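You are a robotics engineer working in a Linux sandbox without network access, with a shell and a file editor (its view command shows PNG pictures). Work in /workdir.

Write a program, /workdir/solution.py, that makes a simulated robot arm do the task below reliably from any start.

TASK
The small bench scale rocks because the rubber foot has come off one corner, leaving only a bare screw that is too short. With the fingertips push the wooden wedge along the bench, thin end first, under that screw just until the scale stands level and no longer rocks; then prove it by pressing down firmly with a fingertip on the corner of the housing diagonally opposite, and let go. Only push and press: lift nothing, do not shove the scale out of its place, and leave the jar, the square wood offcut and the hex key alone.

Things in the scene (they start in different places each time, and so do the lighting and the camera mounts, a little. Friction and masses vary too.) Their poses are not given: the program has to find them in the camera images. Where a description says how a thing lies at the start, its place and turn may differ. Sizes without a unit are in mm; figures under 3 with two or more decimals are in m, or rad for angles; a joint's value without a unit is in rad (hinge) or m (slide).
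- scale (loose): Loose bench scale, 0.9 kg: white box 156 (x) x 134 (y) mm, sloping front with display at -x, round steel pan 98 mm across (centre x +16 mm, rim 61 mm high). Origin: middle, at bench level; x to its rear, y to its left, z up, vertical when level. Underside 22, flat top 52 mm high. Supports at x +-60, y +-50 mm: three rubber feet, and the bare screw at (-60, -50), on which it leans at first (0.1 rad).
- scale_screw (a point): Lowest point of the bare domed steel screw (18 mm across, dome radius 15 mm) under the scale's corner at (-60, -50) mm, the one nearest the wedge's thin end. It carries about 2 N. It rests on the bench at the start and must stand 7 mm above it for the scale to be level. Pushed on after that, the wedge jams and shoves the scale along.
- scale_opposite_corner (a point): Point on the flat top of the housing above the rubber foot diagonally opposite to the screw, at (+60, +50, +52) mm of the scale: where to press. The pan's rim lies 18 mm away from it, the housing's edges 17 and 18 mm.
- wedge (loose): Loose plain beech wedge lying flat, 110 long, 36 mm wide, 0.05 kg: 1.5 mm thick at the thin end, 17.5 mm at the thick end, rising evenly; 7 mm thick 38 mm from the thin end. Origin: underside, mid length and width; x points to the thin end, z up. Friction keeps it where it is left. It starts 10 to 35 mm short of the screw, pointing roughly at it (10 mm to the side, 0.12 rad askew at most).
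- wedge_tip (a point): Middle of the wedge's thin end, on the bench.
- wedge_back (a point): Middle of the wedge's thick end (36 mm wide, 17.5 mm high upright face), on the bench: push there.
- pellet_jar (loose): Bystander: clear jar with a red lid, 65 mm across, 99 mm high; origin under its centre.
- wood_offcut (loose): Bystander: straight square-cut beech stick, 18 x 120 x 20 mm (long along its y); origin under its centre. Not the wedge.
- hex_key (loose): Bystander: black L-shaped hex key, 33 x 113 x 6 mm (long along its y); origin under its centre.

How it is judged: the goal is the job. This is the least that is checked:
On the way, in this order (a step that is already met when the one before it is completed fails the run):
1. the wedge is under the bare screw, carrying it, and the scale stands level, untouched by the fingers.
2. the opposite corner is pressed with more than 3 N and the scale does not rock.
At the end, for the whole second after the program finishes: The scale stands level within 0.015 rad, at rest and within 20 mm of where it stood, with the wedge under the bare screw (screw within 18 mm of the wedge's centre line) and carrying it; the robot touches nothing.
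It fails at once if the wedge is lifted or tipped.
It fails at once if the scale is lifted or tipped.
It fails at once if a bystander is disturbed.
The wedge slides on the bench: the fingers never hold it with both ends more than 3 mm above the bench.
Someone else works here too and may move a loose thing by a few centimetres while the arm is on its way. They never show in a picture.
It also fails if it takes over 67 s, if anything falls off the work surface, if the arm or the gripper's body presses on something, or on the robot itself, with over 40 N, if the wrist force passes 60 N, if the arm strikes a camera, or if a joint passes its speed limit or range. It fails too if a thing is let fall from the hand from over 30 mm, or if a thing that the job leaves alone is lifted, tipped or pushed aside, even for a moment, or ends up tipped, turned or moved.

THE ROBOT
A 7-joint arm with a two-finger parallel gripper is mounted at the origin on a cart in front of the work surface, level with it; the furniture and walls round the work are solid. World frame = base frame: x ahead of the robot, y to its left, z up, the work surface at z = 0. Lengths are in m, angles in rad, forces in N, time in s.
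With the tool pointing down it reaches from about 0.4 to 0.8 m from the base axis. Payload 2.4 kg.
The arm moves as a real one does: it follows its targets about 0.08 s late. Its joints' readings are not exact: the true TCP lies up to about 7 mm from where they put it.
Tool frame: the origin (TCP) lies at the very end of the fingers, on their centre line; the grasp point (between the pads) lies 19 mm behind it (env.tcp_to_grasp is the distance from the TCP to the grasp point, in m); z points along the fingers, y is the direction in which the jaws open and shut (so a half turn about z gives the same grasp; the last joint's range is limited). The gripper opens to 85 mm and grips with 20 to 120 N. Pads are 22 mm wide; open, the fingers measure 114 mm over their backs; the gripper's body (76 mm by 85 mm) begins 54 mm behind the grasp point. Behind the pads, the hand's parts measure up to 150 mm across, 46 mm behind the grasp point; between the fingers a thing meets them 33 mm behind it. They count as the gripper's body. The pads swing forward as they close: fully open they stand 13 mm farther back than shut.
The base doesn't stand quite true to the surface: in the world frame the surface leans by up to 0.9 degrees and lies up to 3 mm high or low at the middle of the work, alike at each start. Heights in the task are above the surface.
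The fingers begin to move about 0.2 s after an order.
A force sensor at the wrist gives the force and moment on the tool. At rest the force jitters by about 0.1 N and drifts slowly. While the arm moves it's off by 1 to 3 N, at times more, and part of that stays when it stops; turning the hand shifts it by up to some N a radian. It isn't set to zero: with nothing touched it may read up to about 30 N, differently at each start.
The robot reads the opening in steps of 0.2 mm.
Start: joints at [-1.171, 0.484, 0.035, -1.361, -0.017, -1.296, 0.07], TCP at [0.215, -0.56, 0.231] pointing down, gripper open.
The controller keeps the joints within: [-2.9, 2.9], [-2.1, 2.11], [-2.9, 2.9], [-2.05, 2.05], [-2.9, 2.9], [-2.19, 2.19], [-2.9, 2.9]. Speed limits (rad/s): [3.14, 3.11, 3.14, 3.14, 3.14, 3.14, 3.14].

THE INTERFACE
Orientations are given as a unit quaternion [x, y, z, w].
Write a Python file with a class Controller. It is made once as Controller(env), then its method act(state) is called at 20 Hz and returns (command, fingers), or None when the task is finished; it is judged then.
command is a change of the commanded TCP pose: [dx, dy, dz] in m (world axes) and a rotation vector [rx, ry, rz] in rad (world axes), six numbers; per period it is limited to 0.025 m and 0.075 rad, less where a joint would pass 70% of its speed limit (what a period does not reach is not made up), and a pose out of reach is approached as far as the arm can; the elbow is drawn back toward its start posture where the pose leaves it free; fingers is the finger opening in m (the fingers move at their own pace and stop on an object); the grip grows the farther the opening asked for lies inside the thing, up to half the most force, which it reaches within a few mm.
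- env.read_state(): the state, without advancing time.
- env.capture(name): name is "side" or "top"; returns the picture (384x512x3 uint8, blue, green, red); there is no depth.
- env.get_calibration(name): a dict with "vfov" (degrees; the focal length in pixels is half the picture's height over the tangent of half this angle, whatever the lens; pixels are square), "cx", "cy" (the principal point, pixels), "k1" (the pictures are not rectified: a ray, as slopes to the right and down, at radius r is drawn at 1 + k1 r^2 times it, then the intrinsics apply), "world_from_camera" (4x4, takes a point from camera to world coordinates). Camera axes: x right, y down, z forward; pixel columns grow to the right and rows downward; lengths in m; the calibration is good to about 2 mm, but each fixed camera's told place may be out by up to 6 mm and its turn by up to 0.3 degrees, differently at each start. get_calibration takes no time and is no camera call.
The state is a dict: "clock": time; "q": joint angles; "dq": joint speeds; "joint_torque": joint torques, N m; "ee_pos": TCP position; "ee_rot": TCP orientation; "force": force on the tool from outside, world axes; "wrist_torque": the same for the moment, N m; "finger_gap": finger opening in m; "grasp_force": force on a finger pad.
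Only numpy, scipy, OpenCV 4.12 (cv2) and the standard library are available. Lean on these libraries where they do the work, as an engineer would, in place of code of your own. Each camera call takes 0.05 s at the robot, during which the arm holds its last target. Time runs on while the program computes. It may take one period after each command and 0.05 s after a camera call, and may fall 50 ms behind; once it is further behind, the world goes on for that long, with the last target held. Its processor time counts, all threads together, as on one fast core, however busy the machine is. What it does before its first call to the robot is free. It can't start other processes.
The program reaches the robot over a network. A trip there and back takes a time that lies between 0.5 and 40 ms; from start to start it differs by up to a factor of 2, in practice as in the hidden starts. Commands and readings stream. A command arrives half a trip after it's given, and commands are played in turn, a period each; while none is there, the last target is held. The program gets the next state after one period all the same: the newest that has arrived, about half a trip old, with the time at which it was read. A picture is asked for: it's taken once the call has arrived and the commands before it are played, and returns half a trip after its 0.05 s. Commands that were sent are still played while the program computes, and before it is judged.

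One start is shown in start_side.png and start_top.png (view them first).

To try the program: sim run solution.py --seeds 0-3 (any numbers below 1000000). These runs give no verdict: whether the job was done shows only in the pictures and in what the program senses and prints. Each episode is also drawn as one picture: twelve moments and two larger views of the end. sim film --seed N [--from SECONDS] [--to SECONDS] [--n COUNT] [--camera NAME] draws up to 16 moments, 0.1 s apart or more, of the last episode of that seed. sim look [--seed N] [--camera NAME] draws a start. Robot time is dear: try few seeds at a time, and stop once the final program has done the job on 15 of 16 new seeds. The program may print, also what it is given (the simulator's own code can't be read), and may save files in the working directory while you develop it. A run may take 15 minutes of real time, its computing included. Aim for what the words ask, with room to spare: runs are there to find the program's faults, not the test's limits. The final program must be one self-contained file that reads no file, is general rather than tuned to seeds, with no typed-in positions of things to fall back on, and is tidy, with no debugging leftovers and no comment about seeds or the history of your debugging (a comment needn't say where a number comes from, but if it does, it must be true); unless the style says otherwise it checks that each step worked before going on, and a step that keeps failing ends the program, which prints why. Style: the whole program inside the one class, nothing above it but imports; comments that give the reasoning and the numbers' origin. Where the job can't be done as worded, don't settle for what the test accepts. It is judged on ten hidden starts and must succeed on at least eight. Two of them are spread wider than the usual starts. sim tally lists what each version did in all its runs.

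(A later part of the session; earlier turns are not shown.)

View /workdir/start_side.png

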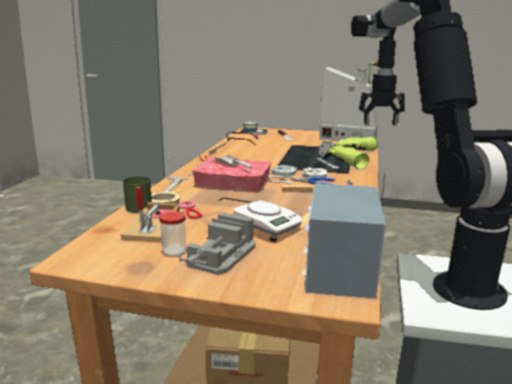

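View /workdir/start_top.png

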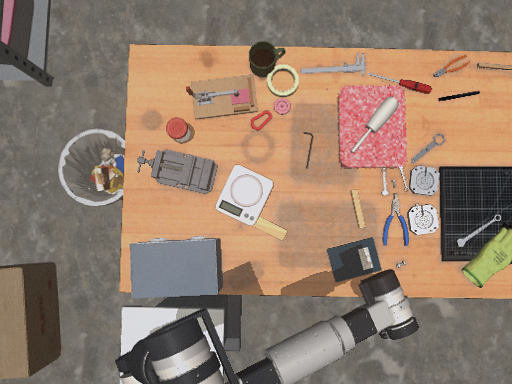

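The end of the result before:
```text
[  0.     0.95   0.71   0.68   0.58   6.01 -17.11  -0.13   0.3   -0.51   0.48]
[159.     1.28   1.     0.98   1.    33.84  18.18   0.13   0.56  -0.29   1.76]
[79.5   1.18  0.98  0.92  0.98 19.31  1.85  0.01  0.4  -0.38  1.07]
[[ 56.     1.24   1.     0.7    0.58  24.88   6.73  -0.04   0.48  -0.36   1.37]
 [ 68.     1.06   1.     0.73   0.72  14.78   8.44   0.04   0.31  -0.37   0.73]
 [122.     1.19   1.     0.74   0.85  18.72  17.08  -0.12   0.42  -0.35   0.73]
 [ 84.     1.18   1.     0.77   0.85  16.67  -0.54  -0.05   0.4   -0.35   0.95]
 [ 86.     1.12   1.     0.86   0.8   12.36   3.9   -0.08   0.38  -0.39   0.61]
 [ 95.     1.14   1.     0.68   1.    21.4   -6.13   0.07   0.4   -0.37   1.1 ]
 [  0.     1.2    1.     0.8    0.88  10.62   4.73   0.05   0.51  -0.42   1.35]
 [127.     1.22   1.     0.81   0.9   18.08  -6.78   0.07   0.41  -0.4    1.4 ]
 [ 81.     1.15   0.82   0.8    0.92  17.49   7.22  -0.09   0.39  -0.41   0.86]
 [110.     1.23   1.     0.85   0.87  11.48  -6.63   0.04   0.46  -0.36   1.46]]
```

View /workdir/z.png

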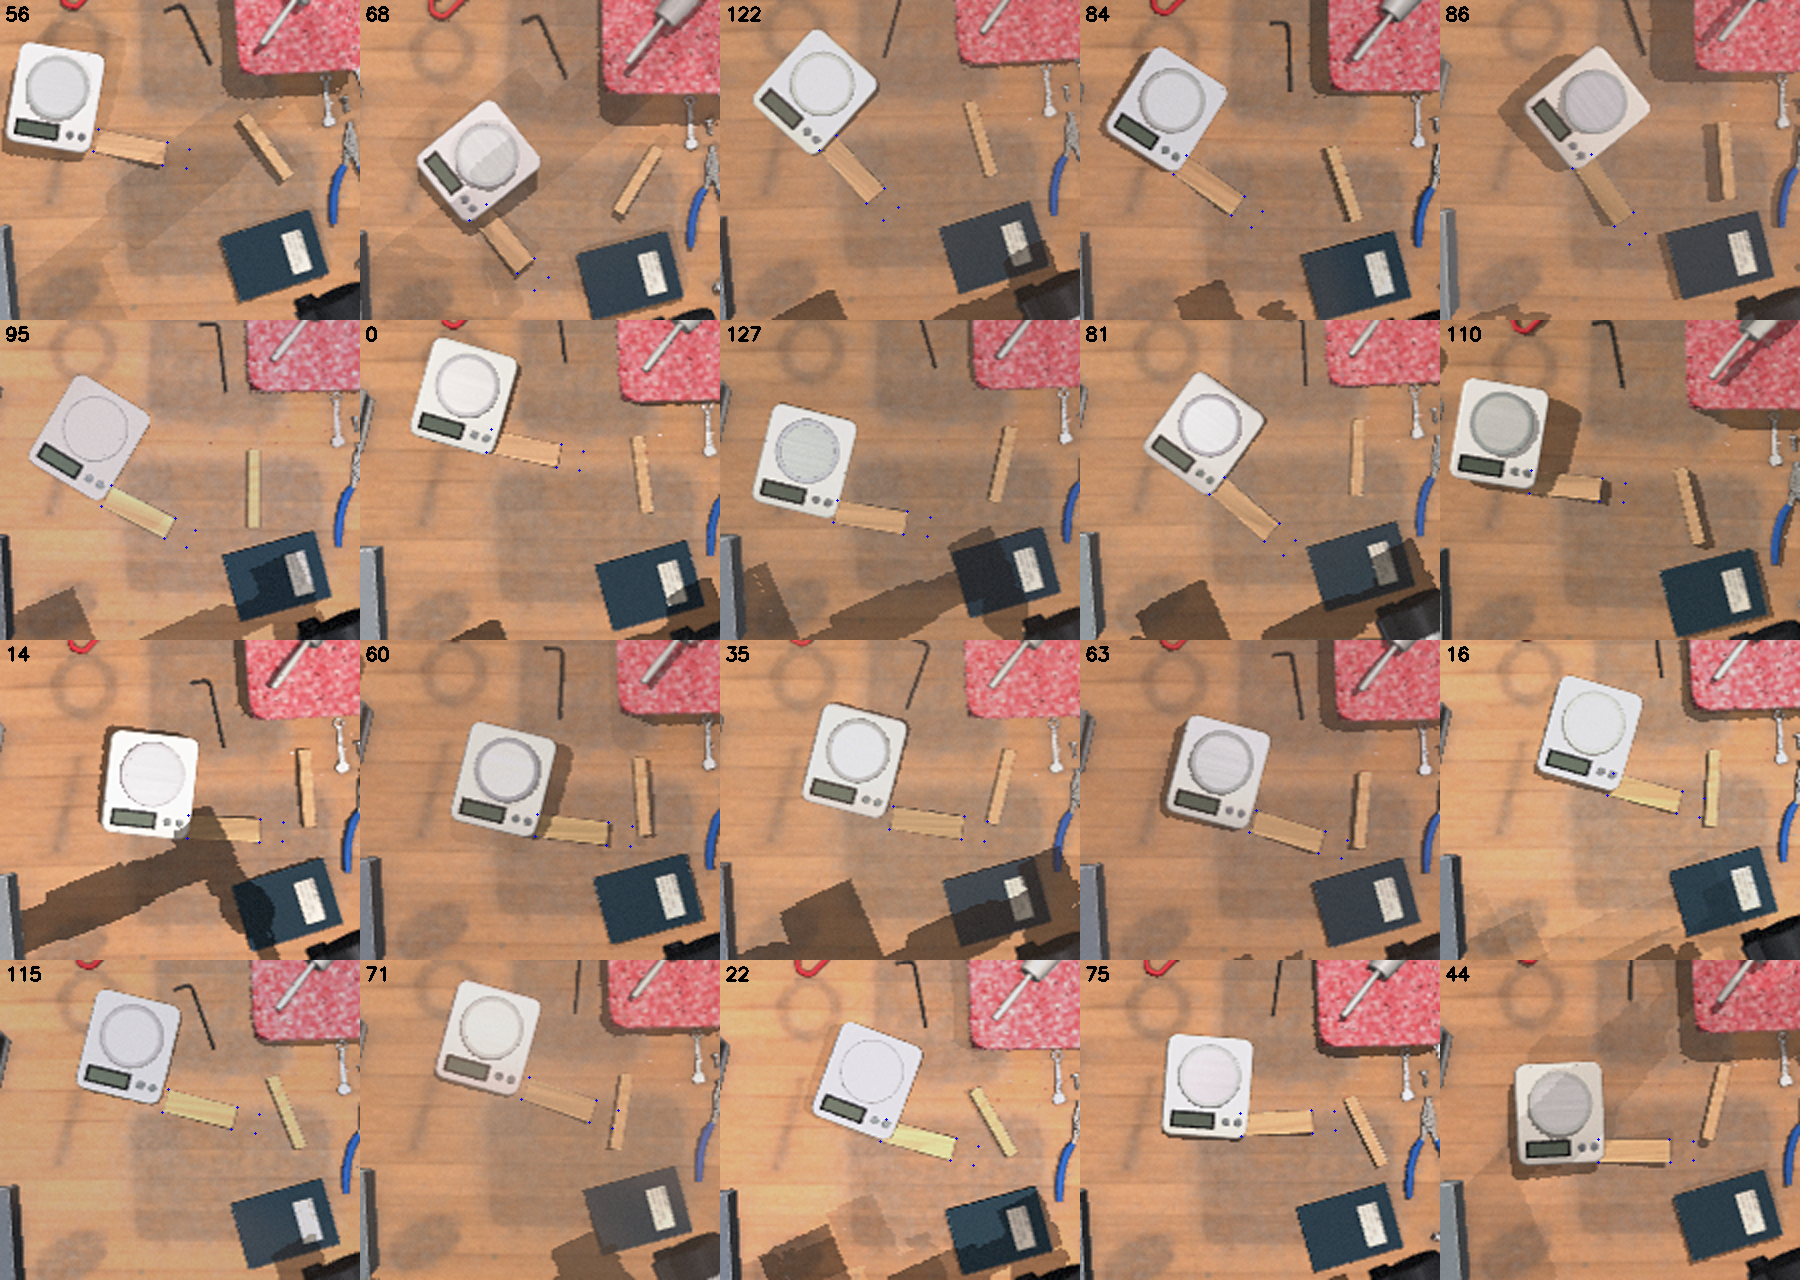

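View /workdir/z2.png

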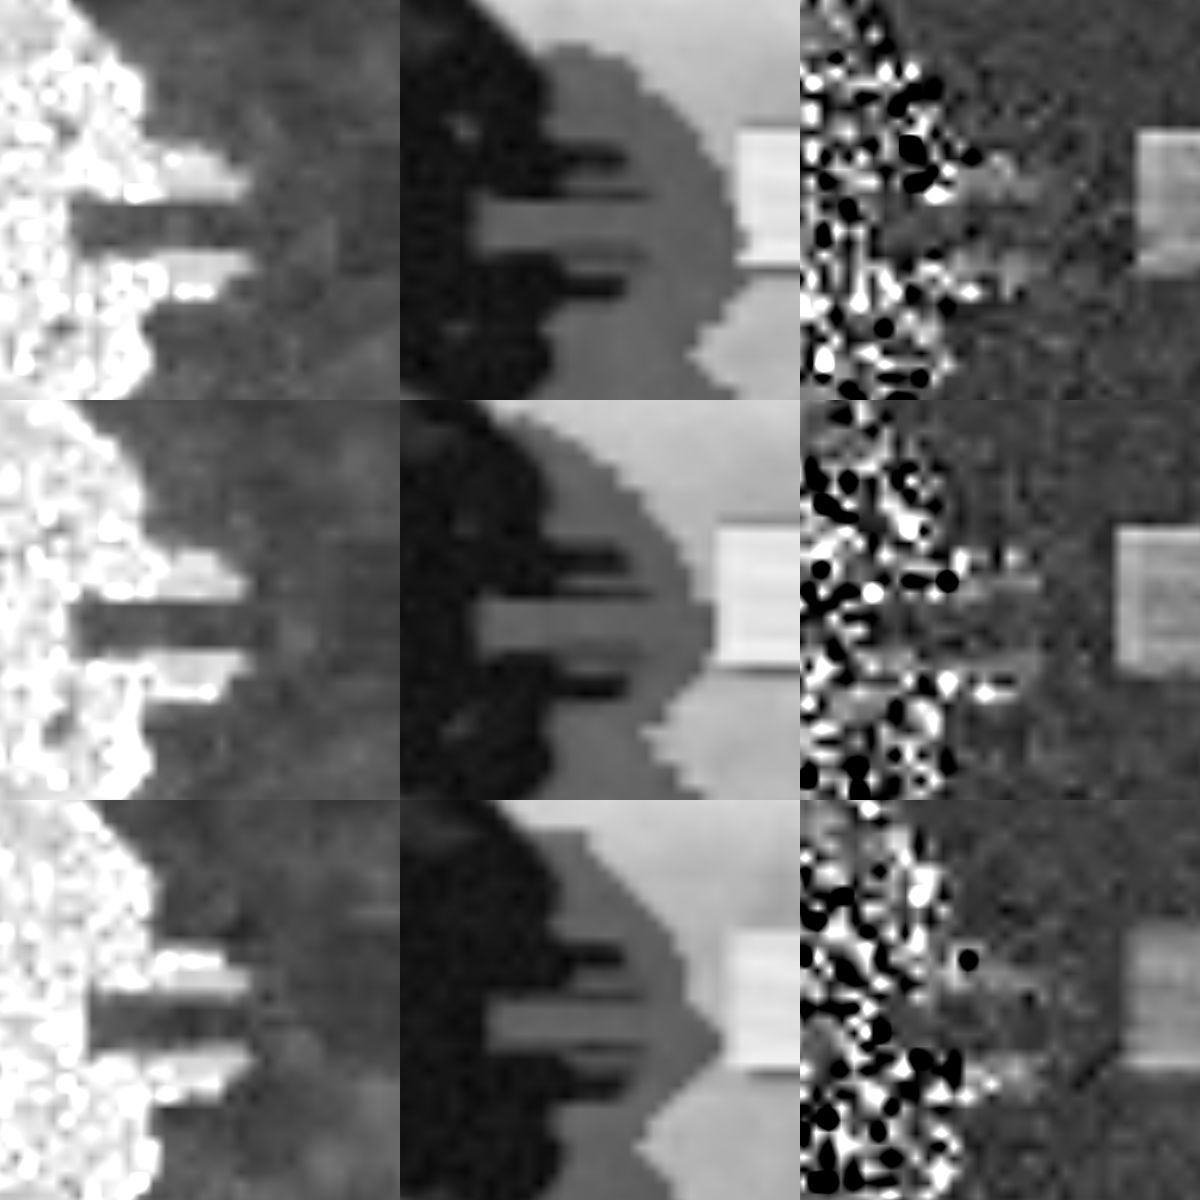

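```bash
cd /workdir; cat > solution.py <<'E'
import cv2
import numpy as np
from scipy.ndimage import gaussian_filter1d, map_coordinates
from scipy.optimize import least_squares
from scipy.spatial.transform import Rotation


class Controller:
    """Levels the scale with the wedge, then proves it by pressing the opposite corner.

    The top camera (about 3 mm a pixel) finds the scale, the wedge and the fingertips; seeing all
    three in one camera cancels its mounting error and the arm's position error. Touch gives the
    rest: the bench's height, the moment the fourth foot lands, and whether the corner gives.

    Units are m, rad, N and s. A pose is (x, y, heading) as the camera sees it; for the wedge it
    is that of the middle of the thick end. Steps are generators that yield one command a period
    and raise RuntimeError when the job cannot go on.
    """

    PERIOD = 0.05
    DEADLINE = 64.0  # of the 67 s allowed, leaving time to lift the hand clear
    UP = np.array([0.0, 0.0, 1.0])

    # Shapes, from the task description.
    SCREW = np.array([-0.060, -0.050, 0.007])
    CORNER = np.array([0.060, 0.050, 0.052])
    PAN = np.array([0.016, 0.0, 0.061])
    SCALE_HALF = (0.078, 0.067)
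    START_LEAN = 0.1
    WEDGE_LENGTH, WEDGE_HALF_WIDTH, WEDGE_HEIGHT = 0.110, 0.018, 0.0175
    WEDGE_SLOPE = 16 / 110
    LEVEL_DEPTH = 0.038  # the scale is level with the thin end this far past the screw
    WEDGE_CENTROID = 0.040  # from the thick end: the centroid of its trapezoid profile
    DOME_REACH = 0.007  # the 15 mm dome meets the 1.5 mm thin end this far before its lowest point
    OFFCUT_LENGTH, OFFCUT_HALF_WIDTH = 0.120, 0.009

    # The hand leans back from the wedge so that the camera sees past it to the fingertips. Held
    # 12 mm apart, these make two contacts on the 36 mm end face, which keeps the wedge straight.
    TILT = 0.44
    PUSH_GAP = 0.012
    TIP_AHEAD = 0.011 * np.cos(TILT)  # the 22 mm pads' front edge lies this far ahead of the TCP,
    TIP_RISE = 0.011 * np.sin(TILT)  # and this far above it; the rear edge mirrors it
    STANDOFF = 0.005  # between fingers and wedge before a push: over one pixel
    RIDE_HEIGHT = 0.003  # a 0.9 degree lean takes 1.2 mm of this over the longest push
    ROOM_NEEDED = 0.040  # behind the wedge: 5 standoff, 29 of leaning finger below 20 mm, 6 spare

    # The pad reading is about half the force on the two fingertips together. Unlike the wrist
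    # sensor it reads zero in free air, so it even feels the loose wedge (0.04 N measured).
    PAD_TOUCH = 0.015
    JAM_RATIO = 1.4  # the push about doubles when the fourth foot lands (measured)
    PRESS_FORCE = 8.0  # "firmly": well over the 3 N asked for, far below any limit
    MOST_GIVE = 0.0005  # at the corner, 77 mm from the rocking axis: 0.0065 rad

    def __init__(self, env):
        self.env = env
        self.camera = env.get_calibration("top")
        self.state = None
        self.position = self.rotation = None  # the commanded TCP pose
        self.gap = self.PUSH_GAP
        self.offset = np.zeros(3)  # where the camera sees the TCP, less where the arm reports it
        self.bench = None  # the bench's height as the arm reports it, once touched
        self.scale = self.wedge = self.offcut = None
        self.lean = self.START_LEAN
        self.climb_forces = []  # pad readings while the screw rides up the wedge
        self.steps = self.run()

    def act(self, state):
        self.state = state
        command = next(self.steps, None)
        return None if command is None else (command, self.gap)

    # ---------------------------------------------------------------- the job

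    def run(self):
        self.position = np.array(self.state["ee_pos"])
        self.rotation = Rotation.from_quat(self.state["ee_rot"])
        try:
            for command in self.job():
                yield command
                if self.state["clock"] > self.DEADLINE:
                    raise RuntimeError("out of time")
        except RuntimeError as reason:
            print(f"Stopped: {reason}.")
            # Leaving along the fingers' own axis does not rub the wedge's end upwards.
            yield from self.move(self.position - self.rotation.apply([0, 0, 0.06]))

    def job(self):
        self.look()
        yield from self.hover()
        yield from self.calibrate_hand()
        for _ in range(3):
            yield from self.level_scale()
            give, force = yield from self.press_corner()
            yield from self.hover()
            short, aside = self.misfit()
            if give < self.MOST_GIVE and self.seated():
                print(f"Done: the corner gave {give * 1000:.2f} mm under {force:.1f} N; the screw is"
                      f" {short * 1000:.1f} mm along and {aside * 1000:.1f} mm across from its mark.")
                return
            print(f"Not proved yet: the corner gave {give * 1000:.2f} mm.")
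        raise RuntimeError("the scale still rocks after three tries")

    def misfit(self):
        """How far the wedge has still to go, and how far left of its centre line the screw is."""
        ahead, left = self.axes(self.wedge[2])
        to_screw = self.on_scale(self.scale, self.SCREW) - self.place(self.wedge, [0, 0, 0])
        return to_screw @ ahead - (self.WEDGE_LENGTH - self.LEVEL_DEPTH), to_screw @ left

    def seated(self):
        """Whether the wedge looks in place: 0.015 rad is 7 mm along it, its edge 18 mm across."""
        short, aside = self.misfit()
        return abs(short) < 0.006 and abs(aside) < 0.013

    def level_scale(self):
        """Works the wedge in, stroke by stroke, with a fresh look after every action."""
        down = blocked = False
        shoved = np.zeros(2)
        for _ in range(12):
            legs = self.plan_slide(blocked)
            if legs:
                yield from self.slide_wedge(legs)
                yield from self.hover()
                down = blocked = False
            elif not down:
                planned = self.wedge
                landed = yield from self.set_down()
                self.look()
                # Someone may have moved the wedge meanwhile; 8 mm is well over the fit's scatter.
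                moved = np.linalg.norm(self.wedge[:2] - planned[:2]) > 0.008
                down, blocked = landed and not moved, not landed and not moved
                if down:
                    self.wedge = planned  # the better fit: made with the fingers farther off
                else:
                    yield from self.hover()
            else:
                before = self.scale
                finished = yield from self.push_stroke()
                self.look()
                if finished and self.seated():
                    return
                shoved += (self.scale - before)[:2]
                if np.linalg.norm(shoved) > 0.014:  # stop before the 20 mm allowed are used up
                    raise RuntimeError("the scale slides away instead of riding up the wedge")
        raise RuntimeError("the wedge would not go into place")

    def plan_slide(self, blocked):
        """The shifts (ahead, left) the wedge needs before it can be pushed from behind, if any."""
        short, aside = self.misfit()
        free_run = short - self.LEVEL_DEPTH - self.DOME_REACH
        under = short < self.LEVEL_DEPTH
        legs = []
        # A push from behind steers by a few mm only, so a worse aim is put right first. Once the
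        # screw is on the wedge, only a screw within 5 mm of the edge is worth starting over for.
        if abs(aside) > (0.013 if under else 0.006):
            if free_run < 0.002 and abs(aside) > 0.013:
                legs.append((free_run - 0.004, 0.0))  # back out, to pass in front of the dome
            legs.append((0.0, aside))
        sideways = aside if legs else 0.0
        lacking = 0.012 if blocked else self.ROOM_NEEDED - self.room_behind(sideways)
        if lacking > 0:
            legs.append((lacking + 0.003 - sum(leg[0] for leg in legs), 0.0))
        return legs

    def room_behind(self, sideways):
        """Distance from the thick end back to the offcut, in the 50 mm lane the fingers need."""
        if self.offcut is None:
            return np.inf
        outline = [(x, side * self.OFFCUT_HALF_WIDTH, 0)
                   for x in np.linspace(0, self.OFFCUT_LENGTH, 41) for side in (-1, 1)]
        ahead, left = self.axes(self.wedge[2])
        points = self.place(self.offcut, outline) - self.place(self.wedge, [0, sideways, 0])
        behind = -points[abs(points @ left) < 0.025] @ ahead
        return behind[behind > 0].min(initial=np.inf)

    def hover(self):
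        """Goes to a spot above and behind the wedge, clear of the 20 mm offcut, and looks."""
        target = self.reach(self.place(self.wedge, [-0.030, 0, 0.045]))
        if np.linalg.norm((target - self.position)[:2]) > 0.13:
            yield from self.travel(target, self.tool(self.wedge[2], self.TILT))
        else:
            yield from self.rise_to(target[2])
        yield from self.move(target, self.tool(self.wedge[2], self.TILT))
        yield from self.wait(0.25)
        self.look()

    def calibrate_hand(self):
        """Measures where the camera sees the fingertips, which needs plain wood under them."""
        ahead, _ = self.axes(self.wedge[2])
        for _ in range(3):
            offset = self.find_fingertips(self.take_picture())
            if offset is not None:
                self.offset = offset
                return
            yield from self.move(self.position + 0.025 * ahead)
            yield from self.wait(0.25)
        raise RuntimeError("the fingertips cannot be seen")

    def slide_wedge(self, legs):
        """Shifts the wedge on the bench with the fingertips pressed on top of it.

        The pads grip the wood better than the bench does, and pressed at its centroid the wedge
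        follows them without turning. This needs no room beside or behind it.
        """
        ahead, left = self.axes(self.wedge[2])
        top = self.WEDGE_HEIGHT - self.WEDGE_SLOPE * self.WEDGE_CENTROID
        spot = self.place(self.wedge, [self.WEDGE_CENTROID + self.TIP_AHEAD, 0, 0.040])
        yield from self.rise_to(0.040)
        yield from self.move(self.reach(spot), self.tool(self.wedge[2], self.TILT))
        if not (yield from self.land(top + self.TIP_RISE)):
            return
        yield from self.slide_pressed(np.zeros(3), 0.5)
        for along, across in legs:
            shift = along * ahead + across * left
            yield from self.slide_pressed(shift, np.linalg.norm(shift) / 0.015)
        yield from self.slide_pressed(np.zeros(3), 0.2)

    def set_down(self):
        """Lowers the fingertips behind the wedge to just above the bench; False if obstructed."""
        spot = self.place(self.wedge, [-self.STANDOFF - self.TIP_AHEAD, 0, 0.038])
        yield from self.move(self.reach(spot), self.tool(self.wedge[2], self.TILT))
        if not (yield from self.land(self.TIP_RISE)):
            return False
        yield from self.rise_to(self.bench + self.TIP_RISE + self.RIDE_HEIGHT)
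        return True

    def push_stroke(self):
        """Pushes the thick end once and backs off. Returns whether this was the last stroke.

        Early strokes (at most 35 mm, at 12 mm/s) bring the wedge to 12 mm short. The last creeps
        at 4 mm/s, which the arm's lag turns into 0.6 mm of overrun, until the push stiffens, or
        else 4 mm (the camera's doubt) past the mark.
        """
        short, aside = self.misfit()
        last = short < 0.018
        end, speed = (-0.004, 0.004) if last else (max(0.012, short - 0.035), 0.012)
        # Both fingertips stay in contact while the push points at the screw, some 100 mm off,
        # from between them (13 mm either side); 0.08 rad is safely inside that.
        course, _ = self.axes(self.wedge[2] + np.clip(aside / max(short, 0.02), -0.08, 0.08))
        height = self.bench + self.TIP_RISE + self.RIDE_HEIGHT
        contact = self.reach(self.place(self.wedge, [-self.TIP_AHEAD, 0, height]))
        yield from self.move(contact - self.STANDOFF * course, self.tool(self.wedge[2], self.TILT))
        touched = False
        while (to_go := short - (self.position - contact) @ course) > end:
            pad = self.state["grasp_force"]
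            touched = touched or pad > self.PAD_TOUCH
            if pad > 5.0:  # 10 N in all: more than the whole scale weighs
                raise RuntimeError("something blocks the wedge")
            if 0.007 < to_go < min(0.028, short - 0.004):
                self.climb_forces.append(pad)
            elif to_go < 0.007 and self.climb_forces:
                if pad > self.JAM_RATIO * np.median(self.climb_forces):
                    break
            yield self.step(self.position + speed * self.PERIOD * course)
        yield from self.wait(0.15)
        yield from self.move(self.position - 0.012 * course)
        yield from self.wait(0.15)
        return last and touched

    def press_corner(self):
        """Presses the opposite corner and lets go. Returns how far it gave, and the force held."""
        self.gap = 0.0
        corner = self.on_scale(self.scale, self.CORNER)
        from_pan = corner - self.on_scale(self.scale, self.PAN)
        bearing = np.arctan2(from_pan[1], from_pan[0])
        outward, _ = self.axes(bearing)
        above = self.reach(corner) + (self.bench + 0.012) * self.UP
        # Shut, the tips measure about 22 by 15 mm: their thin way goes between rim and corner.
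        yield from self.travel(above, self.tool(bearing + np.pi / 2, 0.0))
        for shift in (0.0, 0.005, -0.005):
            yield from self.move(above + shift * outward)
            # At 4 mm/s the first touch is known to 0.2 mm. The rim would be met 9 mm higher.
            touch = yield from self.descend(self.bench + self.CORNER[2] - 0.008, 0.004)
            if touch is not None and touch < self.bench + self.CORNER[2] + 0.005:
                break
        else:
            raise RuntimeError("the fingertip did not find the housing's corner")
        yield from self.slide_pressed(np.zeros(3), 1.2)
        pressed = yield from self.mean_lift(0.6)
        give = touch - self.state["ee_pos"][2]
        yield from self.rise_to(touch + 0.004)
        force = pressed - (yield from self.mean_lift(0.3))
        if force < 4.0:
            raise RuntimeError(f"the corner took only {force:.1f} N")
        return give, force

    # ---------------------------------------------------------------- motion

    def reach(self, seen):
        """The arm's coordinates of a point placed by the camera."""
        return seen - self.offset

    def tool(self, heading, tilt):
        """The hand leaning back from a heading, jaws across it; the nearer of the two half turns."""
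        options = [Rotation.from_euler("ZYZ", [heading, np.pi - tilt, turn]) for turn in (0, np.pi)]
        return min(options, key=lambda option: (option * self.rotation.inv()).magnitude())

    def step(self, position, rotation=None):
        rotation = self.rotation if rotation is None else rotation
        command = np.r_[position - self.position, (rotation * self.rotation.inv()).as_rotvec()]
        self.position, self.rotation = position, rotation
        return command

    def wait(self, seconds):
        for _ in range(round(seconds / self.PERIOD)):
            yield np.zeros(6)

    def mean_lift(self, seconds):
        """Holds still and averages the wrist's upward force."""
        readings = []
        for command in self.wait(seconds):
            yield command
            readings.append(self.state["force"][2])
        return np.mean(readings)

    def move(self, position, rotation=None):
        """A smooth straight move, slow enough (0.22 m/s, 0.8 rad/s mean) that none is clipped."""
        start, facing = self.position, self.rotation
        turn = np.zeros(3) if rotation is None else (rotation * facing.inv()).as_rotvec()
        seconds = max(np.linalg.norm(position - start) / 0.22, np.linalg.norm(turn) / 0.8, 0.4)
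        for phase in np.linspace(0, np.pi, round(seconds / self.PERIOD) + 1)[1:]:
            share = (1 - np.cos(phase)) / 2
            yield self.step(start + share * (position - start),
                            Rotation.from_rotvec(share * turn) * facing)

    def rise_to(self, height):
        if height > self.position[2] + 0.001:
            yield from self.move(np.r_[self.position[:2], height])

    def travel(self, position, rotation):
        """Crosses to above a point, higher than the tallest loose thing (the 99 mm jar)."""
        yield from self.rise_to(0.120)
        yield from self.move(np.r_[position[:2], 0.120], rotation)

    def descend(self, lowest, speed):
        """Goes down until something is touched. Returns the TCP's height then, or None."""
        yield from self.wait(0.25)
        unloaded = self.state["force"][2]
        while self.position[2] > lowest:
            # The wrist covers touches that miss the pads; 4 N is above its error in motion.
            if self.state["grasp_force"] > self.PAD_TOUCH or self.state["force"][2] > unloaded + 4:
                return self.state["ee_pos"][2]
            yield self.step(self.position - speed * self.PERIOD * self.UP)
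        return None

    def land(self, height):
        """Touches down where the TCP should end this high over the bench; learns the bench from it.

        Untouched, the bench is known to 12 mm (arm 7, surface 3, lean 2); after that, to 4 mm.
        """
        expected, doubt = (0.0, 0.012) if self.bench is None else (self.bench, 0.004)
        touch = yield from self.descend(height - 0.016, 0.010)
        if touch is None:
            raise RuntimeError("the bench is not where it should be")
        if touch - height > expected + doubt:
            return False
        self.bench = touch - height
        return True

    def slide_pressed(self, shift, seconds):
        """Moves evenly by a level shift while holding the pressing force.

        Arm and pads yield about 1 mm to 15 N (measured), so 0.01 mm a period for each newton of
        error settles in a third of a second, slowly enough for the arm's lag.
        """
        periods = max(1, round(seconds / self.PERIOD))
        for _ in range(periods):
            excess = 2 * self.state["grasp_force"] - self.PRESS_FORCE
            yield self.step(self.position + shift / periods + 1e-5 * excess * self.UP)

    # ---------------------------------------------------------------- geometry

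    @staticmethod
    def axes(heading):
        """Unit vectors along a heading and to its left."""
        c, s = np.cos(heading), np.sin(heading)
        return np.array([c, s, 0.0]), np.array([-s, c, 0.0])

    @staticmethod
    def place(pose, points):
        return Rotation.from_euler("z", pose[2]).apply(points) + [pose[0], pose[1], 0]

    def on_scale(self, pose, points):
        """Like place, but leaning on the screw about the diagonal through the two feet beside it."""
        diagonal = np.array([-self.SCREW[0], self.SCREW[1], 0]) / np.hypot(*self.SCREW[:2])
        return self.place(pose, Rotation.from_rotvec(self.lean * diagonal).apply(points))

    @staticmethod
    def grid(cell, cells, heading=0.0):
        """Coordinates of a centred square grid, along a heading and to its left."""
        x, y = np.mgrid[-cells:cells + 1, -cells:cells + 1] * cell
        c, s = np.cos(heading), np.sin(heading)
        return x * c + y * s, y * c - x * s

    def sample(self, image, points):
        """The image's values where the top camera sees these points."""
        camera = self.camera
        pose = np.asarray(camera["world_from_camera"])
        local = (points - pose[:3, 3]) @ pose[:3, :3]
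        slope = local[..., :2] / local[..., 2:]
        slope *= 1 + camera["k1"] * (slope ** 2).sum(-1, keepdims=True)
        focal = image.shape[0] / 2 / np.tan(np.radians(camera["vfov"]) / 2)
        pixel = slope * focal + [camera["cx"], camera["cy"]]
        return map_coordinates(image, [pixel[..., 1], pixel[..., 0]], order=1, mode="nearest")

    # ---------------------------------------------------------------- vision

    def take_picture(self):
        """Colour maps of three averaged frames. Log ratios of channels do not change in shadow.

        "grey" is near 0 on the scale and the fingers and below -0.35 on wood. "yellow" cancels
        the bench, whose log(g/r) is 0.42 of its log(b/r) in pictures, so that beech stands out.
        """
        frames = [self.env.capture("top") for _ in range(3)]
        b, g, r = cv2.split(np.log(np.mean(frames, axis=0, dtype=np.float32) + 2))
        return {"grey": b - r, "yellow": g - r - 0.42 * (b - r), "light": g}

    def not_wood(self, maps, points):
        return np.clip((self.sample(maps["grey"], points) + 0.45) / 0.25, 0, 1)

    def look(self):
        """Updates the poses of the scale, the wedge and, if it is in sight, the offcut."""
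        for _ in range(3):
            maps = self.take_picture()
            missing = "scale"
            if self.find_scale(maps):
                missing = "wedge"
                if self.find_wedge(maps):
                    break
        else:
            raise RuntimeError(f"the {missing} cannot be found")
        # The lean follows from how far the wedge is in, and shifts the scale's outline a little.
        short, aside = self.misfit()
        share = short / self.LEVEL_DEPTH if abs(aside) < self.WEDGE_HALF_WIDTH else 1
        self.lean = self.START_LEAN * np.clip(share, 0, 1)
        self.scale, _ = self.fit_scale(maps, self.scale)
        self.find_offcut(maps)

    def find_scale(self, maps):
        """Searches the arm's reach for a neutral box on wood with a dark display at its front."""
        x, y = self.grid(0.005, 90)
        under_camera = np.asarray(self.camera["world_from_camera"])[:2, 3]
        plan = np.dstack([x + under_camera[0], y + under_camera[1], np.full_like(x, 0.04)])
        neutral, light = self.not_wood(maps, plan), self.sample(maps["light"], plan)
        best, pose = -np.inf, None
        for heading in np.radians(np.arange(-180, 180, 6)):
            u, v = self.grid(0.005, 24, heading)
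            beyond = np.maximum(abs(u) - self.SCALE_HALF[0], abs(v) - self.SCALE_HALF[1])
            body, around = beyond < 0, (beyond > 0) & (beyond < 0.012)
            display = (abs(u + 0.056) < 0.012) & (abs(v - 0.020) < 0.034)  # read off pictures
            score = (self.contrast(neutral, body, around)
                     + 0.4 * np.minimum(self.contrast(light, body & ~display, display), 0.8))
            if score.max() > best:
                best, pose = score.max(), np.r_[plan.reshape(-1, 3)[score.argmax(), :2], heading]
        pose, agreeing = self.fit_scale(maps, pose)
        if best < 0.7 or agreeing < 0.5:  # in plain view the scale scores 0.95 to 1.3
            return False
        self.scale = pose
        return True

    def fit_scale(self, maps, pose):
        """Fits the straight parts of the housing's silhouette."""
        length, width = self.SCALE_HALF
        shares = np.linspace(-0.78, 0.78, 28)
        rows = [(t * length, side * width, 0, 0, side, 0) for side in (-1, 1) for t in shares]
        rows += [(side * length, t * width, 0, side, 0, 0) for side in (-1, 1) for t in shares]
        points, normals = np.hsplit(np.array(rows), 2)
        # A wall that faces the camera ends at its lower edge, any other at its upper edge, which
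        # drops along the sloping front. Heights allow a few mm for the rounded edges.
        at = self.on_scale(pose, points)
        to_camera = np.asarray(self.camera["world_from_camera"])[:3, 3] - at
        faces = ((self.on_scale(pose, points + normals) - at) * to_camera).sum(1) > 0
        upper = np.interp(points[:, 0], [-length, -0.036], [0.034, 0.049])
        points[:, 2] = np.where(faces, 0.026, upper)
        return self.fit_outline(maps["grey"], self.on_scale, pose, points, normals)

    def find_wedge(self, maps):
        """Finds a 36 mm beech bar that points into the scale's side, its thin end near the screw."""
        screw = self.on_scale(self.scale, self.SCREW)
        # The housing hides the thin end: 50 mm stay in clear view when level, 90 mm at first.
        length = 0.050 + 0.040 * self.lean / self.START_LEAN
        headings = self.scale[2] + np.radians(np.arange(45, 136, 3))
        score, pose = self.search_bar(maps, screw, 0.08, self.WEDGE_LENGTH, headings,
                                      length, self.WEDGE_HALF_WIDTH)
        rows = [(x, side * self.WEDGE_HALF_WIDTH, self.WEDGE_HEIGHT - x * self.WEDGE_SLOPE, 0, side, 0)
                for side in (-1, 1) for x in np.linspace(0.004, length, 24)]
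        rows += [(0, y, self.WEDGE_HEIGHT, -1, 0, 0) for y in np.linspace(-0.014, 0.014, 12)]
        pose, agreeing = self.fit_outline(cv2.GaussianBlur(maps["yellow"], (0, 0), 0.6),
                                          self.place, pose, *np.hsplit(np.array(rows), 2))
        if score < 0.45 or agreeing < 0.5:
            return False
        self.wedge = pose
        return True

    def find_offcut(self, maps):
        """Looks for the offcut behind the wedge; while the hand hides it, its last pose stands."""
        score, pose = self.search_bar(maps, self.place(self.wedge, [-0.07, 0, 0]), 0.09,
                                      self.OFFCUT_LENGTH / 2, np.radians(np.arange(0, 360, 4)),
                                      self.OFFCUT_LENGTH, self.OFFCUT_HALF_WIDTH)
        if score > 0.6:
            self.offcut = pose

    def search_bar(self, maps, centre, radius, station, headings, length, half_width):
        """The best (score, pose of one end) for a beech bar with its `station` near a centre.

        The score, at most 1, is how squarely yellowness rises inwards across the two sides and
        that end. Only the gradient's direction counts, as its strength varies with the light.
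        """
        cell = 0.003
        x, y = self.grid(cell, 70)
        plan = np.dstack([x + centre[0], y + centre[1], np.full_like(x, 0.015)])
        gx, gy = np.gradient(cv2.GaussianBlur(self.sample(maps["yellow"], plan), (0, 0), 0.8))
        wood = cv2.erode(np.float32(self.not_wood(maps, plan) < 0.8), np.ones((3, 3)))
        weight = wood / np.sqrt(gx ** 2 + gy ** 2 + 0.005 ** 2)  # the floor mutes pixel noise
        best, pose = -np.inf, None

        def line(distance):
            return np.maximum(0, 1 - abs(distance) / cell)

        for heading in headings:
            c, s = np.float32([np.cos(heading), np.sin(heading)])
            u, v = self.grid(cell, round(length / cell) + 3, heading)
            sides = (line(v + half_width) - line(v - half_width)) * (u > 0) * (u < length)
            end = line(u) * (abs(v) < half_width)
            score = (0.7 * cv2.filter2D((gy * c - gx * s) * weight, -1, sides / abs(sides).sum())
                     + 0.3 * cv2.filter2D((gx * c + gy * s) * weight, -1, end / end.sum()))
            score[np.hypot(x + station * c, y + station * s) > radius] = -1
            if score.max() > best:
                best, pose = score.max(), np.r_[plan.reshape(-1, 3)[score.argmax(), :2], heading]
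        return best, pose

    def find_fingertips(self, maps):
        """How far from their reported place the two fingertips appear, or None if unclear."""
        along_fingers = self.rotation.apply([0, 0, 1])
        ahead, left = self.axes(np.arctan2(along_fingers[1], along_fingers[0]))
        edge = self.state["ee_pos"] + self.TIP_AHEAD * ahead + self.TIP_RISE * self.UP
        x, y = self.grid(0.0005, 100)
        shifts = x[..., None] * ahead + y[..., None] * left
        neutral = self.not_wood(maps, edge + shifts)
        # Two neutral prongs, 8 mm thick in pictures, with wood between them and ahead of them.
        u, v = self.grid(0.0005, 40)
        outside = abs(v) - self.PUSH_GAP / 2
        lanes = (outside > 0) & (outside < 0.008)
        tips, beyond = lanes & (u < 0) & (u > -0.010), lanes & (u > 0) & (u < 0.010)
        slot = (outside < 0) & (u < 0)
        score = (self.contrast(neutral, tips, beyond) + self.contrast(neutral, tips, slot)) / 2
        score[np.hypot(x, y) > 0.023] = -1  # arm 7, mount 6, its turn 8, calibration 2 mm
        return shifts.reshape(-1, 3)[score.argmax()] if score.max() > 0.5 else None

    @staticmethod
    def contrast(image, plus, minus):
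        """At every cell, the image's mean under one mask less its mean under another."""
        return cv2.filter2D(image, -1, plus / plus.sum() - minus / minus.sum())

    def fit_outline(self, image, place, pose, points, normals):
        """Moves an outline onto the image's steepest outward drops, to a fraction of a pixel.

        Returns the pose and the share of the points that end within 2 mm of their edge.
        """
        for span in (0.008, 0.005):
            steps = np.arange(-span, span, 0.00025)
            at = place(pose, points)
            outward = place(pose, points + normals) - at
            profiles = self.sample(image, at[:, None] + steps[:, None] * outward[:, None])
            slopes = gaussian_filter1d(profiles, 5, axis=1, order=1, mode="nearest")
            edges = at + steps[slopes.argmin(1), None] * outward
            fit = least_squares(lambda p: ((place(p, points) - edges) * outward).sum(1) * 1000,
                                pose, loss="cauchy", x_scale=[1, 1, 20])
            pose = fit.x
        return pose, np.mean(abs(fit.fun) < 2)
E
cat > t3.py <<'E'
from solution import *
import pickle,glob,time
cal=pickle.load(open(sorted(glob.glob('d/p0*'))[0],'rb'))['cal']['top']
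class Env:
    def __init__(s,im,cal): s.im=im;s.cal=cal
    def capture(s,n): return s.im
    def get_calibration(s,n): return s.cal
class C(Controller):
    def search_bar(s,*a):
        r=super().search_bar(*a); s.sb.append(r); return r
if __name__=='__main__':
  np.set_printoptions(precision=3,suppress=True,linewidth=150,threshold=99999)
  R=[];O=[]
  for i in range(160):
    c=C(Env(cv2.imread(f'L/t{i}.png'),cal));c.sb=[];t=time.process_time();c.look();t=time.process_time()-t
    m=c.take_picture()
    sc,p=c.search_bar(m,[.49,-.55],.1,.06,np.radians(np.arange(0,360,4)),.12,.009)
    R.append([i,t,c.sb[0][0],c.sb[1][0],*c.place(c.sb[1][1],[.06,0,0])[:2],sc,*c.place(p,[.06,0,0])[:2],c.room_behind(0)])
  R=np.array(R);same=np.hypot(*(R[:,4:6]-R[:,7:9]).T)<.02
  print(R.min(0),R.max(0),sep='\n');print('true',np.sort(R[:,6])[:20]);print('other',R[~same][np.argsort(-R[~same,3])[:25]]);print(R[np.argsort(R[:,-1])[:12]])
  D=pickle.load(open('d/p1.pkl','rb'))
  print([s['grasp_force'] for t,s,p in D['log'][:60]])
  c=C(Env(None,D['cal']));c.sb=[]
  for tag,st,im,_ in D['pics'][:14]:
    c.env.im=im;c.state=st;c.rotation=Rotation.from_quat(st['ee_rot']);c.look();print(tag,st['ee_pos'],np.array(c.misfit())*1e3,c.scale*1e3,c.wedge,c.find_fingertips(c.take_picture()))
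E
python3 t3.py
```

```text
[ 0.     0.686  0.699  0.36   0.25  -0.587  0.727  0.429 -0.602  0.002]
[159.      0.812   0.979   0.958   0.6    -0.261   0.977   0.525  -0.472     inf]
true [0.727 0.745 0.754 0.759 0.76  0.764 0.768 0.769 0.77  0.772 0.773 0.776 0.779 0.78  0.782 0.784 0.784 0.786 0.788 0.79 ]
other [[ 36.      0.764   0.959   0.724   0.436  -0.554   0.951   0.465  -0.565   0.113]
 [ 51.      0.744   0.958   0.695   0.274  -0.391   0.882   0.473  -0.523   0.06 ]
 [ 82.      0.737   0.964   0.69    0.515  -0.403   0.947   0.495  -0.55      inf]
 [ 95.      0.732   0.927   0.687   0.429  -0.5     0.976   0.463  -0.502     inf]
 [ 62.      0.73    0.791   0.67    0.254  -0.416   0.923   0.471  -0.549     inf]
 [155.      0.772   0.973   0.668   0.421  -0.537   0.968   0.45   -0.544   0.126]
 [ 24.      0.708   0.975   0.658   0.279  -0.339   0.963   0.487  -0.552     inf]
 [ 83.      0.75    0.966   0.656   0.282  -0.435   0.947   0.477  -0.536   0.091]
 [ 78.      0.722   0.952   0.626   0.496  -0.526   0.892   0.451  -0.529   0.136]
 [ 64.      0.765   0.974   0.611   0.397  -0.382   0.953   0.463  -0.579   0.002]
 [ 15.      0.726   0.893   0.609   0.268  -0.328   0.962   0.471  -0.541   0.068]
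 [ 43.      0.76    0.942   0.599   0.279  -0.411   0.951   0.485  -0.526     inf]
 [125.      0.735   0.967   0.598   0.278  -0.431   0.932   0.509  -0.587     inf]
 [  7.      0.745   0.957   0.596   0.357  -0.364   0.924   0.511  -0.553     inf]
 [ 97.      0.718   0.892   0.575   0.449  -0.485   0.828   0.477  -0.472     inf]
 [ 11.      0.734   0.909   0.573   0.43   -0.384   0.764   0.469  -0.576     inf]
 [152.      0.73    0.962   0.571   0.266  -0.318   0.957   0.478  -0.553     inf]
 [ 10.      0.768   0.933   0.567   0.462  -0.51    0.876   0.491  -0.502     inf]
 [ 39.      0.699   0.909   0.566   0.283  -0.433   0.906   0.488  -0.577     inf]
 [103.      0.74    0.97    0.558   0.251  -0.404   0.945   0.456  -0.502     inf]
 [ 32.      0.751   0.961   0.554   0.432  -0.479   0.961   0.484  -0.476     inf]
 [116.      0.735   0.89    0.554   0.251  -0.305   0.932   0.48   -0.504     inf]
 [ 53.      0.747   0.9     0.552   0.6    -0.584   0.772   0.475  -0.573     inf]
 [ 33.      0.731   0.932   0.55    0.409  -0.558   0.955   0.456  -0.535     inf]
 [ 98.      0.749   0.963   0.548   0.288  -0.299   0.953   0.486  -0.547     inf]]
[[ 64.      0.765   0.974   0.611   0.397  -0.382   0.953   0.463  -0.579   0.002]
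 [ 71.      0.712   0.871   0.759   0.489  -0.514   0.773   0.491  -0.515   0.031]
 [ 35.      0.79    0.918   0.852   0.499  -0.544   0.86    0.498  -0.545   0.037]
 [ 16.      0.71    0.958   0.955   0.497  -0.533   0.956   0.496  -0.532   0.039]
 [129.      0.718   0.952   0.819   0.433  -0.503   0.808   0.434  -0.502   0.044]
 [ 60.      0.729   0.954   0.766   0.479  -0.546   0.769   0.484  -0.545   0.045]
 [ 63.      0.749   0.915   0.798   0.459  -0.546   0.779   0.457  -0.546   0.046]
 [ 44.      0.725   0.936   0.831   0.504  -0.537   0.823   0.504  -0.536   0.051]
 [ 75.      0.801   0.926   0.854   0.46   -0.552   0.858   0.459  -0.552   0.054]
 [ 73.      0.747   0.93    0.657   0.469  -0.475   0.824   0.481  -0.477   0.06 ]
 [ 51.      0.744   0.958   0.695   0.274  -0.391   0.882   0.473  -0.523   0.06 ]
 [ 14.      0.722   0.924   0.893   0.495  -0.587   0.897   0.493  -0.586   0.066]]
[0.0, 0.0, 0.0, 0.0, 0.0, 0.0, 0.0, 0.0, 0.0, 0.0, 0.0, 0.0, 0.0, 0.0, 0.0, 0.0, 0.0, 0.0, 0.0, 0.0, 0.0, 0.0, 0.0, 0.0, 0.0, 0.0, 0.0, 0.0, 0.0, 0.0, 0.0, 0.0, 0.0, 0.0, 0.0, 0.0, 0.0, 0.0, 0.0, 0.0, 0.0, 0.0, 0.0, 0.0, 0.0, 0.0, 0.0, 0.0, 0.0, 0.0, 0.0, 0.0, 0.0, 0.0, 0.0, 0.0, 0.0, 0.0, 0.0, 0.0]
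start [ 0.215 -0.56   0.231] [61.583 -0.227] [ 506.473 -284.717  -10.402] [ 0.442 -0.468  1.541] None
hover [ 0.441 -0.499  0.036] [61.517 -0.379] [ 506.479 -284.678  -10.775] [ 0.442 -0.468  1.545] [-0.006  0.002  0.   ]
low [ 0.441 -0.498  0.003] [61.562 -0.342] [ 506.469 -284.641  -10.413] [ 0.442 -0.468  1.545] [-0.006  0.001  0.   ]
push [ 0.441 -0.488  0.003] [61.149 -0.335] [ 506.473 -284.711   -9.613] [ 0.442 -0.467  1.542] [-0.006  0.001  0.   ]
push [ 0.441 -0.478  0.003] [58.245  1.45 ] [ 506.471 -284.67   -11.248] [ 0.442 -0.464  1.53 ] [-0.006  0.002  0.   ]
push [ 0.442 -0.468  0.003] [48.771  2.287] [ 506.476 -284.733   -9.003] [ 0.442 -0.455  1.519] [-0.006  0.002  0.   ]
push [ 0.442 -0.458  0.003] [39.167  1.854] [ 507.132 -284.311   -4.265] [ 0.442 -0.445  1.51 ] [-0.006  0.001  0.   ]
push [ 0.442 -0.448  0.003] [30.02   1.343] [ 507.717 -284.08    -4.295] [ 0.442 -0.436  1.505] [-0.006  0.     0.   ]
push [ 0.443 -0.438  0.003] [21.249  1.429] [ 507.476 -283.875   -7.971] [ 0.443 -0.427  1.512] [-0.006  0.001  0.   ]
push [ 0.443 -0.428  0.003] [9.73  1.077] [ 507.167 -283.985   -7.576] [ 0.444 -0.415  1.519] [-0.005  0.002  0.   ]
push [ 0.443 -0.418  0.003] [0.254 1.778] [ 506.97  -284.376  -11.937] [ 0.444 -0.406  1.51 ] [-0.005  0.001  0.   ]
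push [ 0.443 -0.408  0.003] [-0.77   0.025] [ 508.06  -278.475  -58.448] [ 0.445 -0.396  1.563] [-0.005  0.001  0.   ]
end [ 0.444 -0.405  0.003] [-2.636  0.959] [ 508.675 -276.266  -74.696] [ 0.444 -0.391  1.543] [-0.005  0.001  0.   ]
back [ 0.443 -0.425  0.002] [-1.364  0.192] [ 508.725 -276.266  -73.838] [ 0.445 -0.392  1.562] [-0.005  0.002  0.   ]
```

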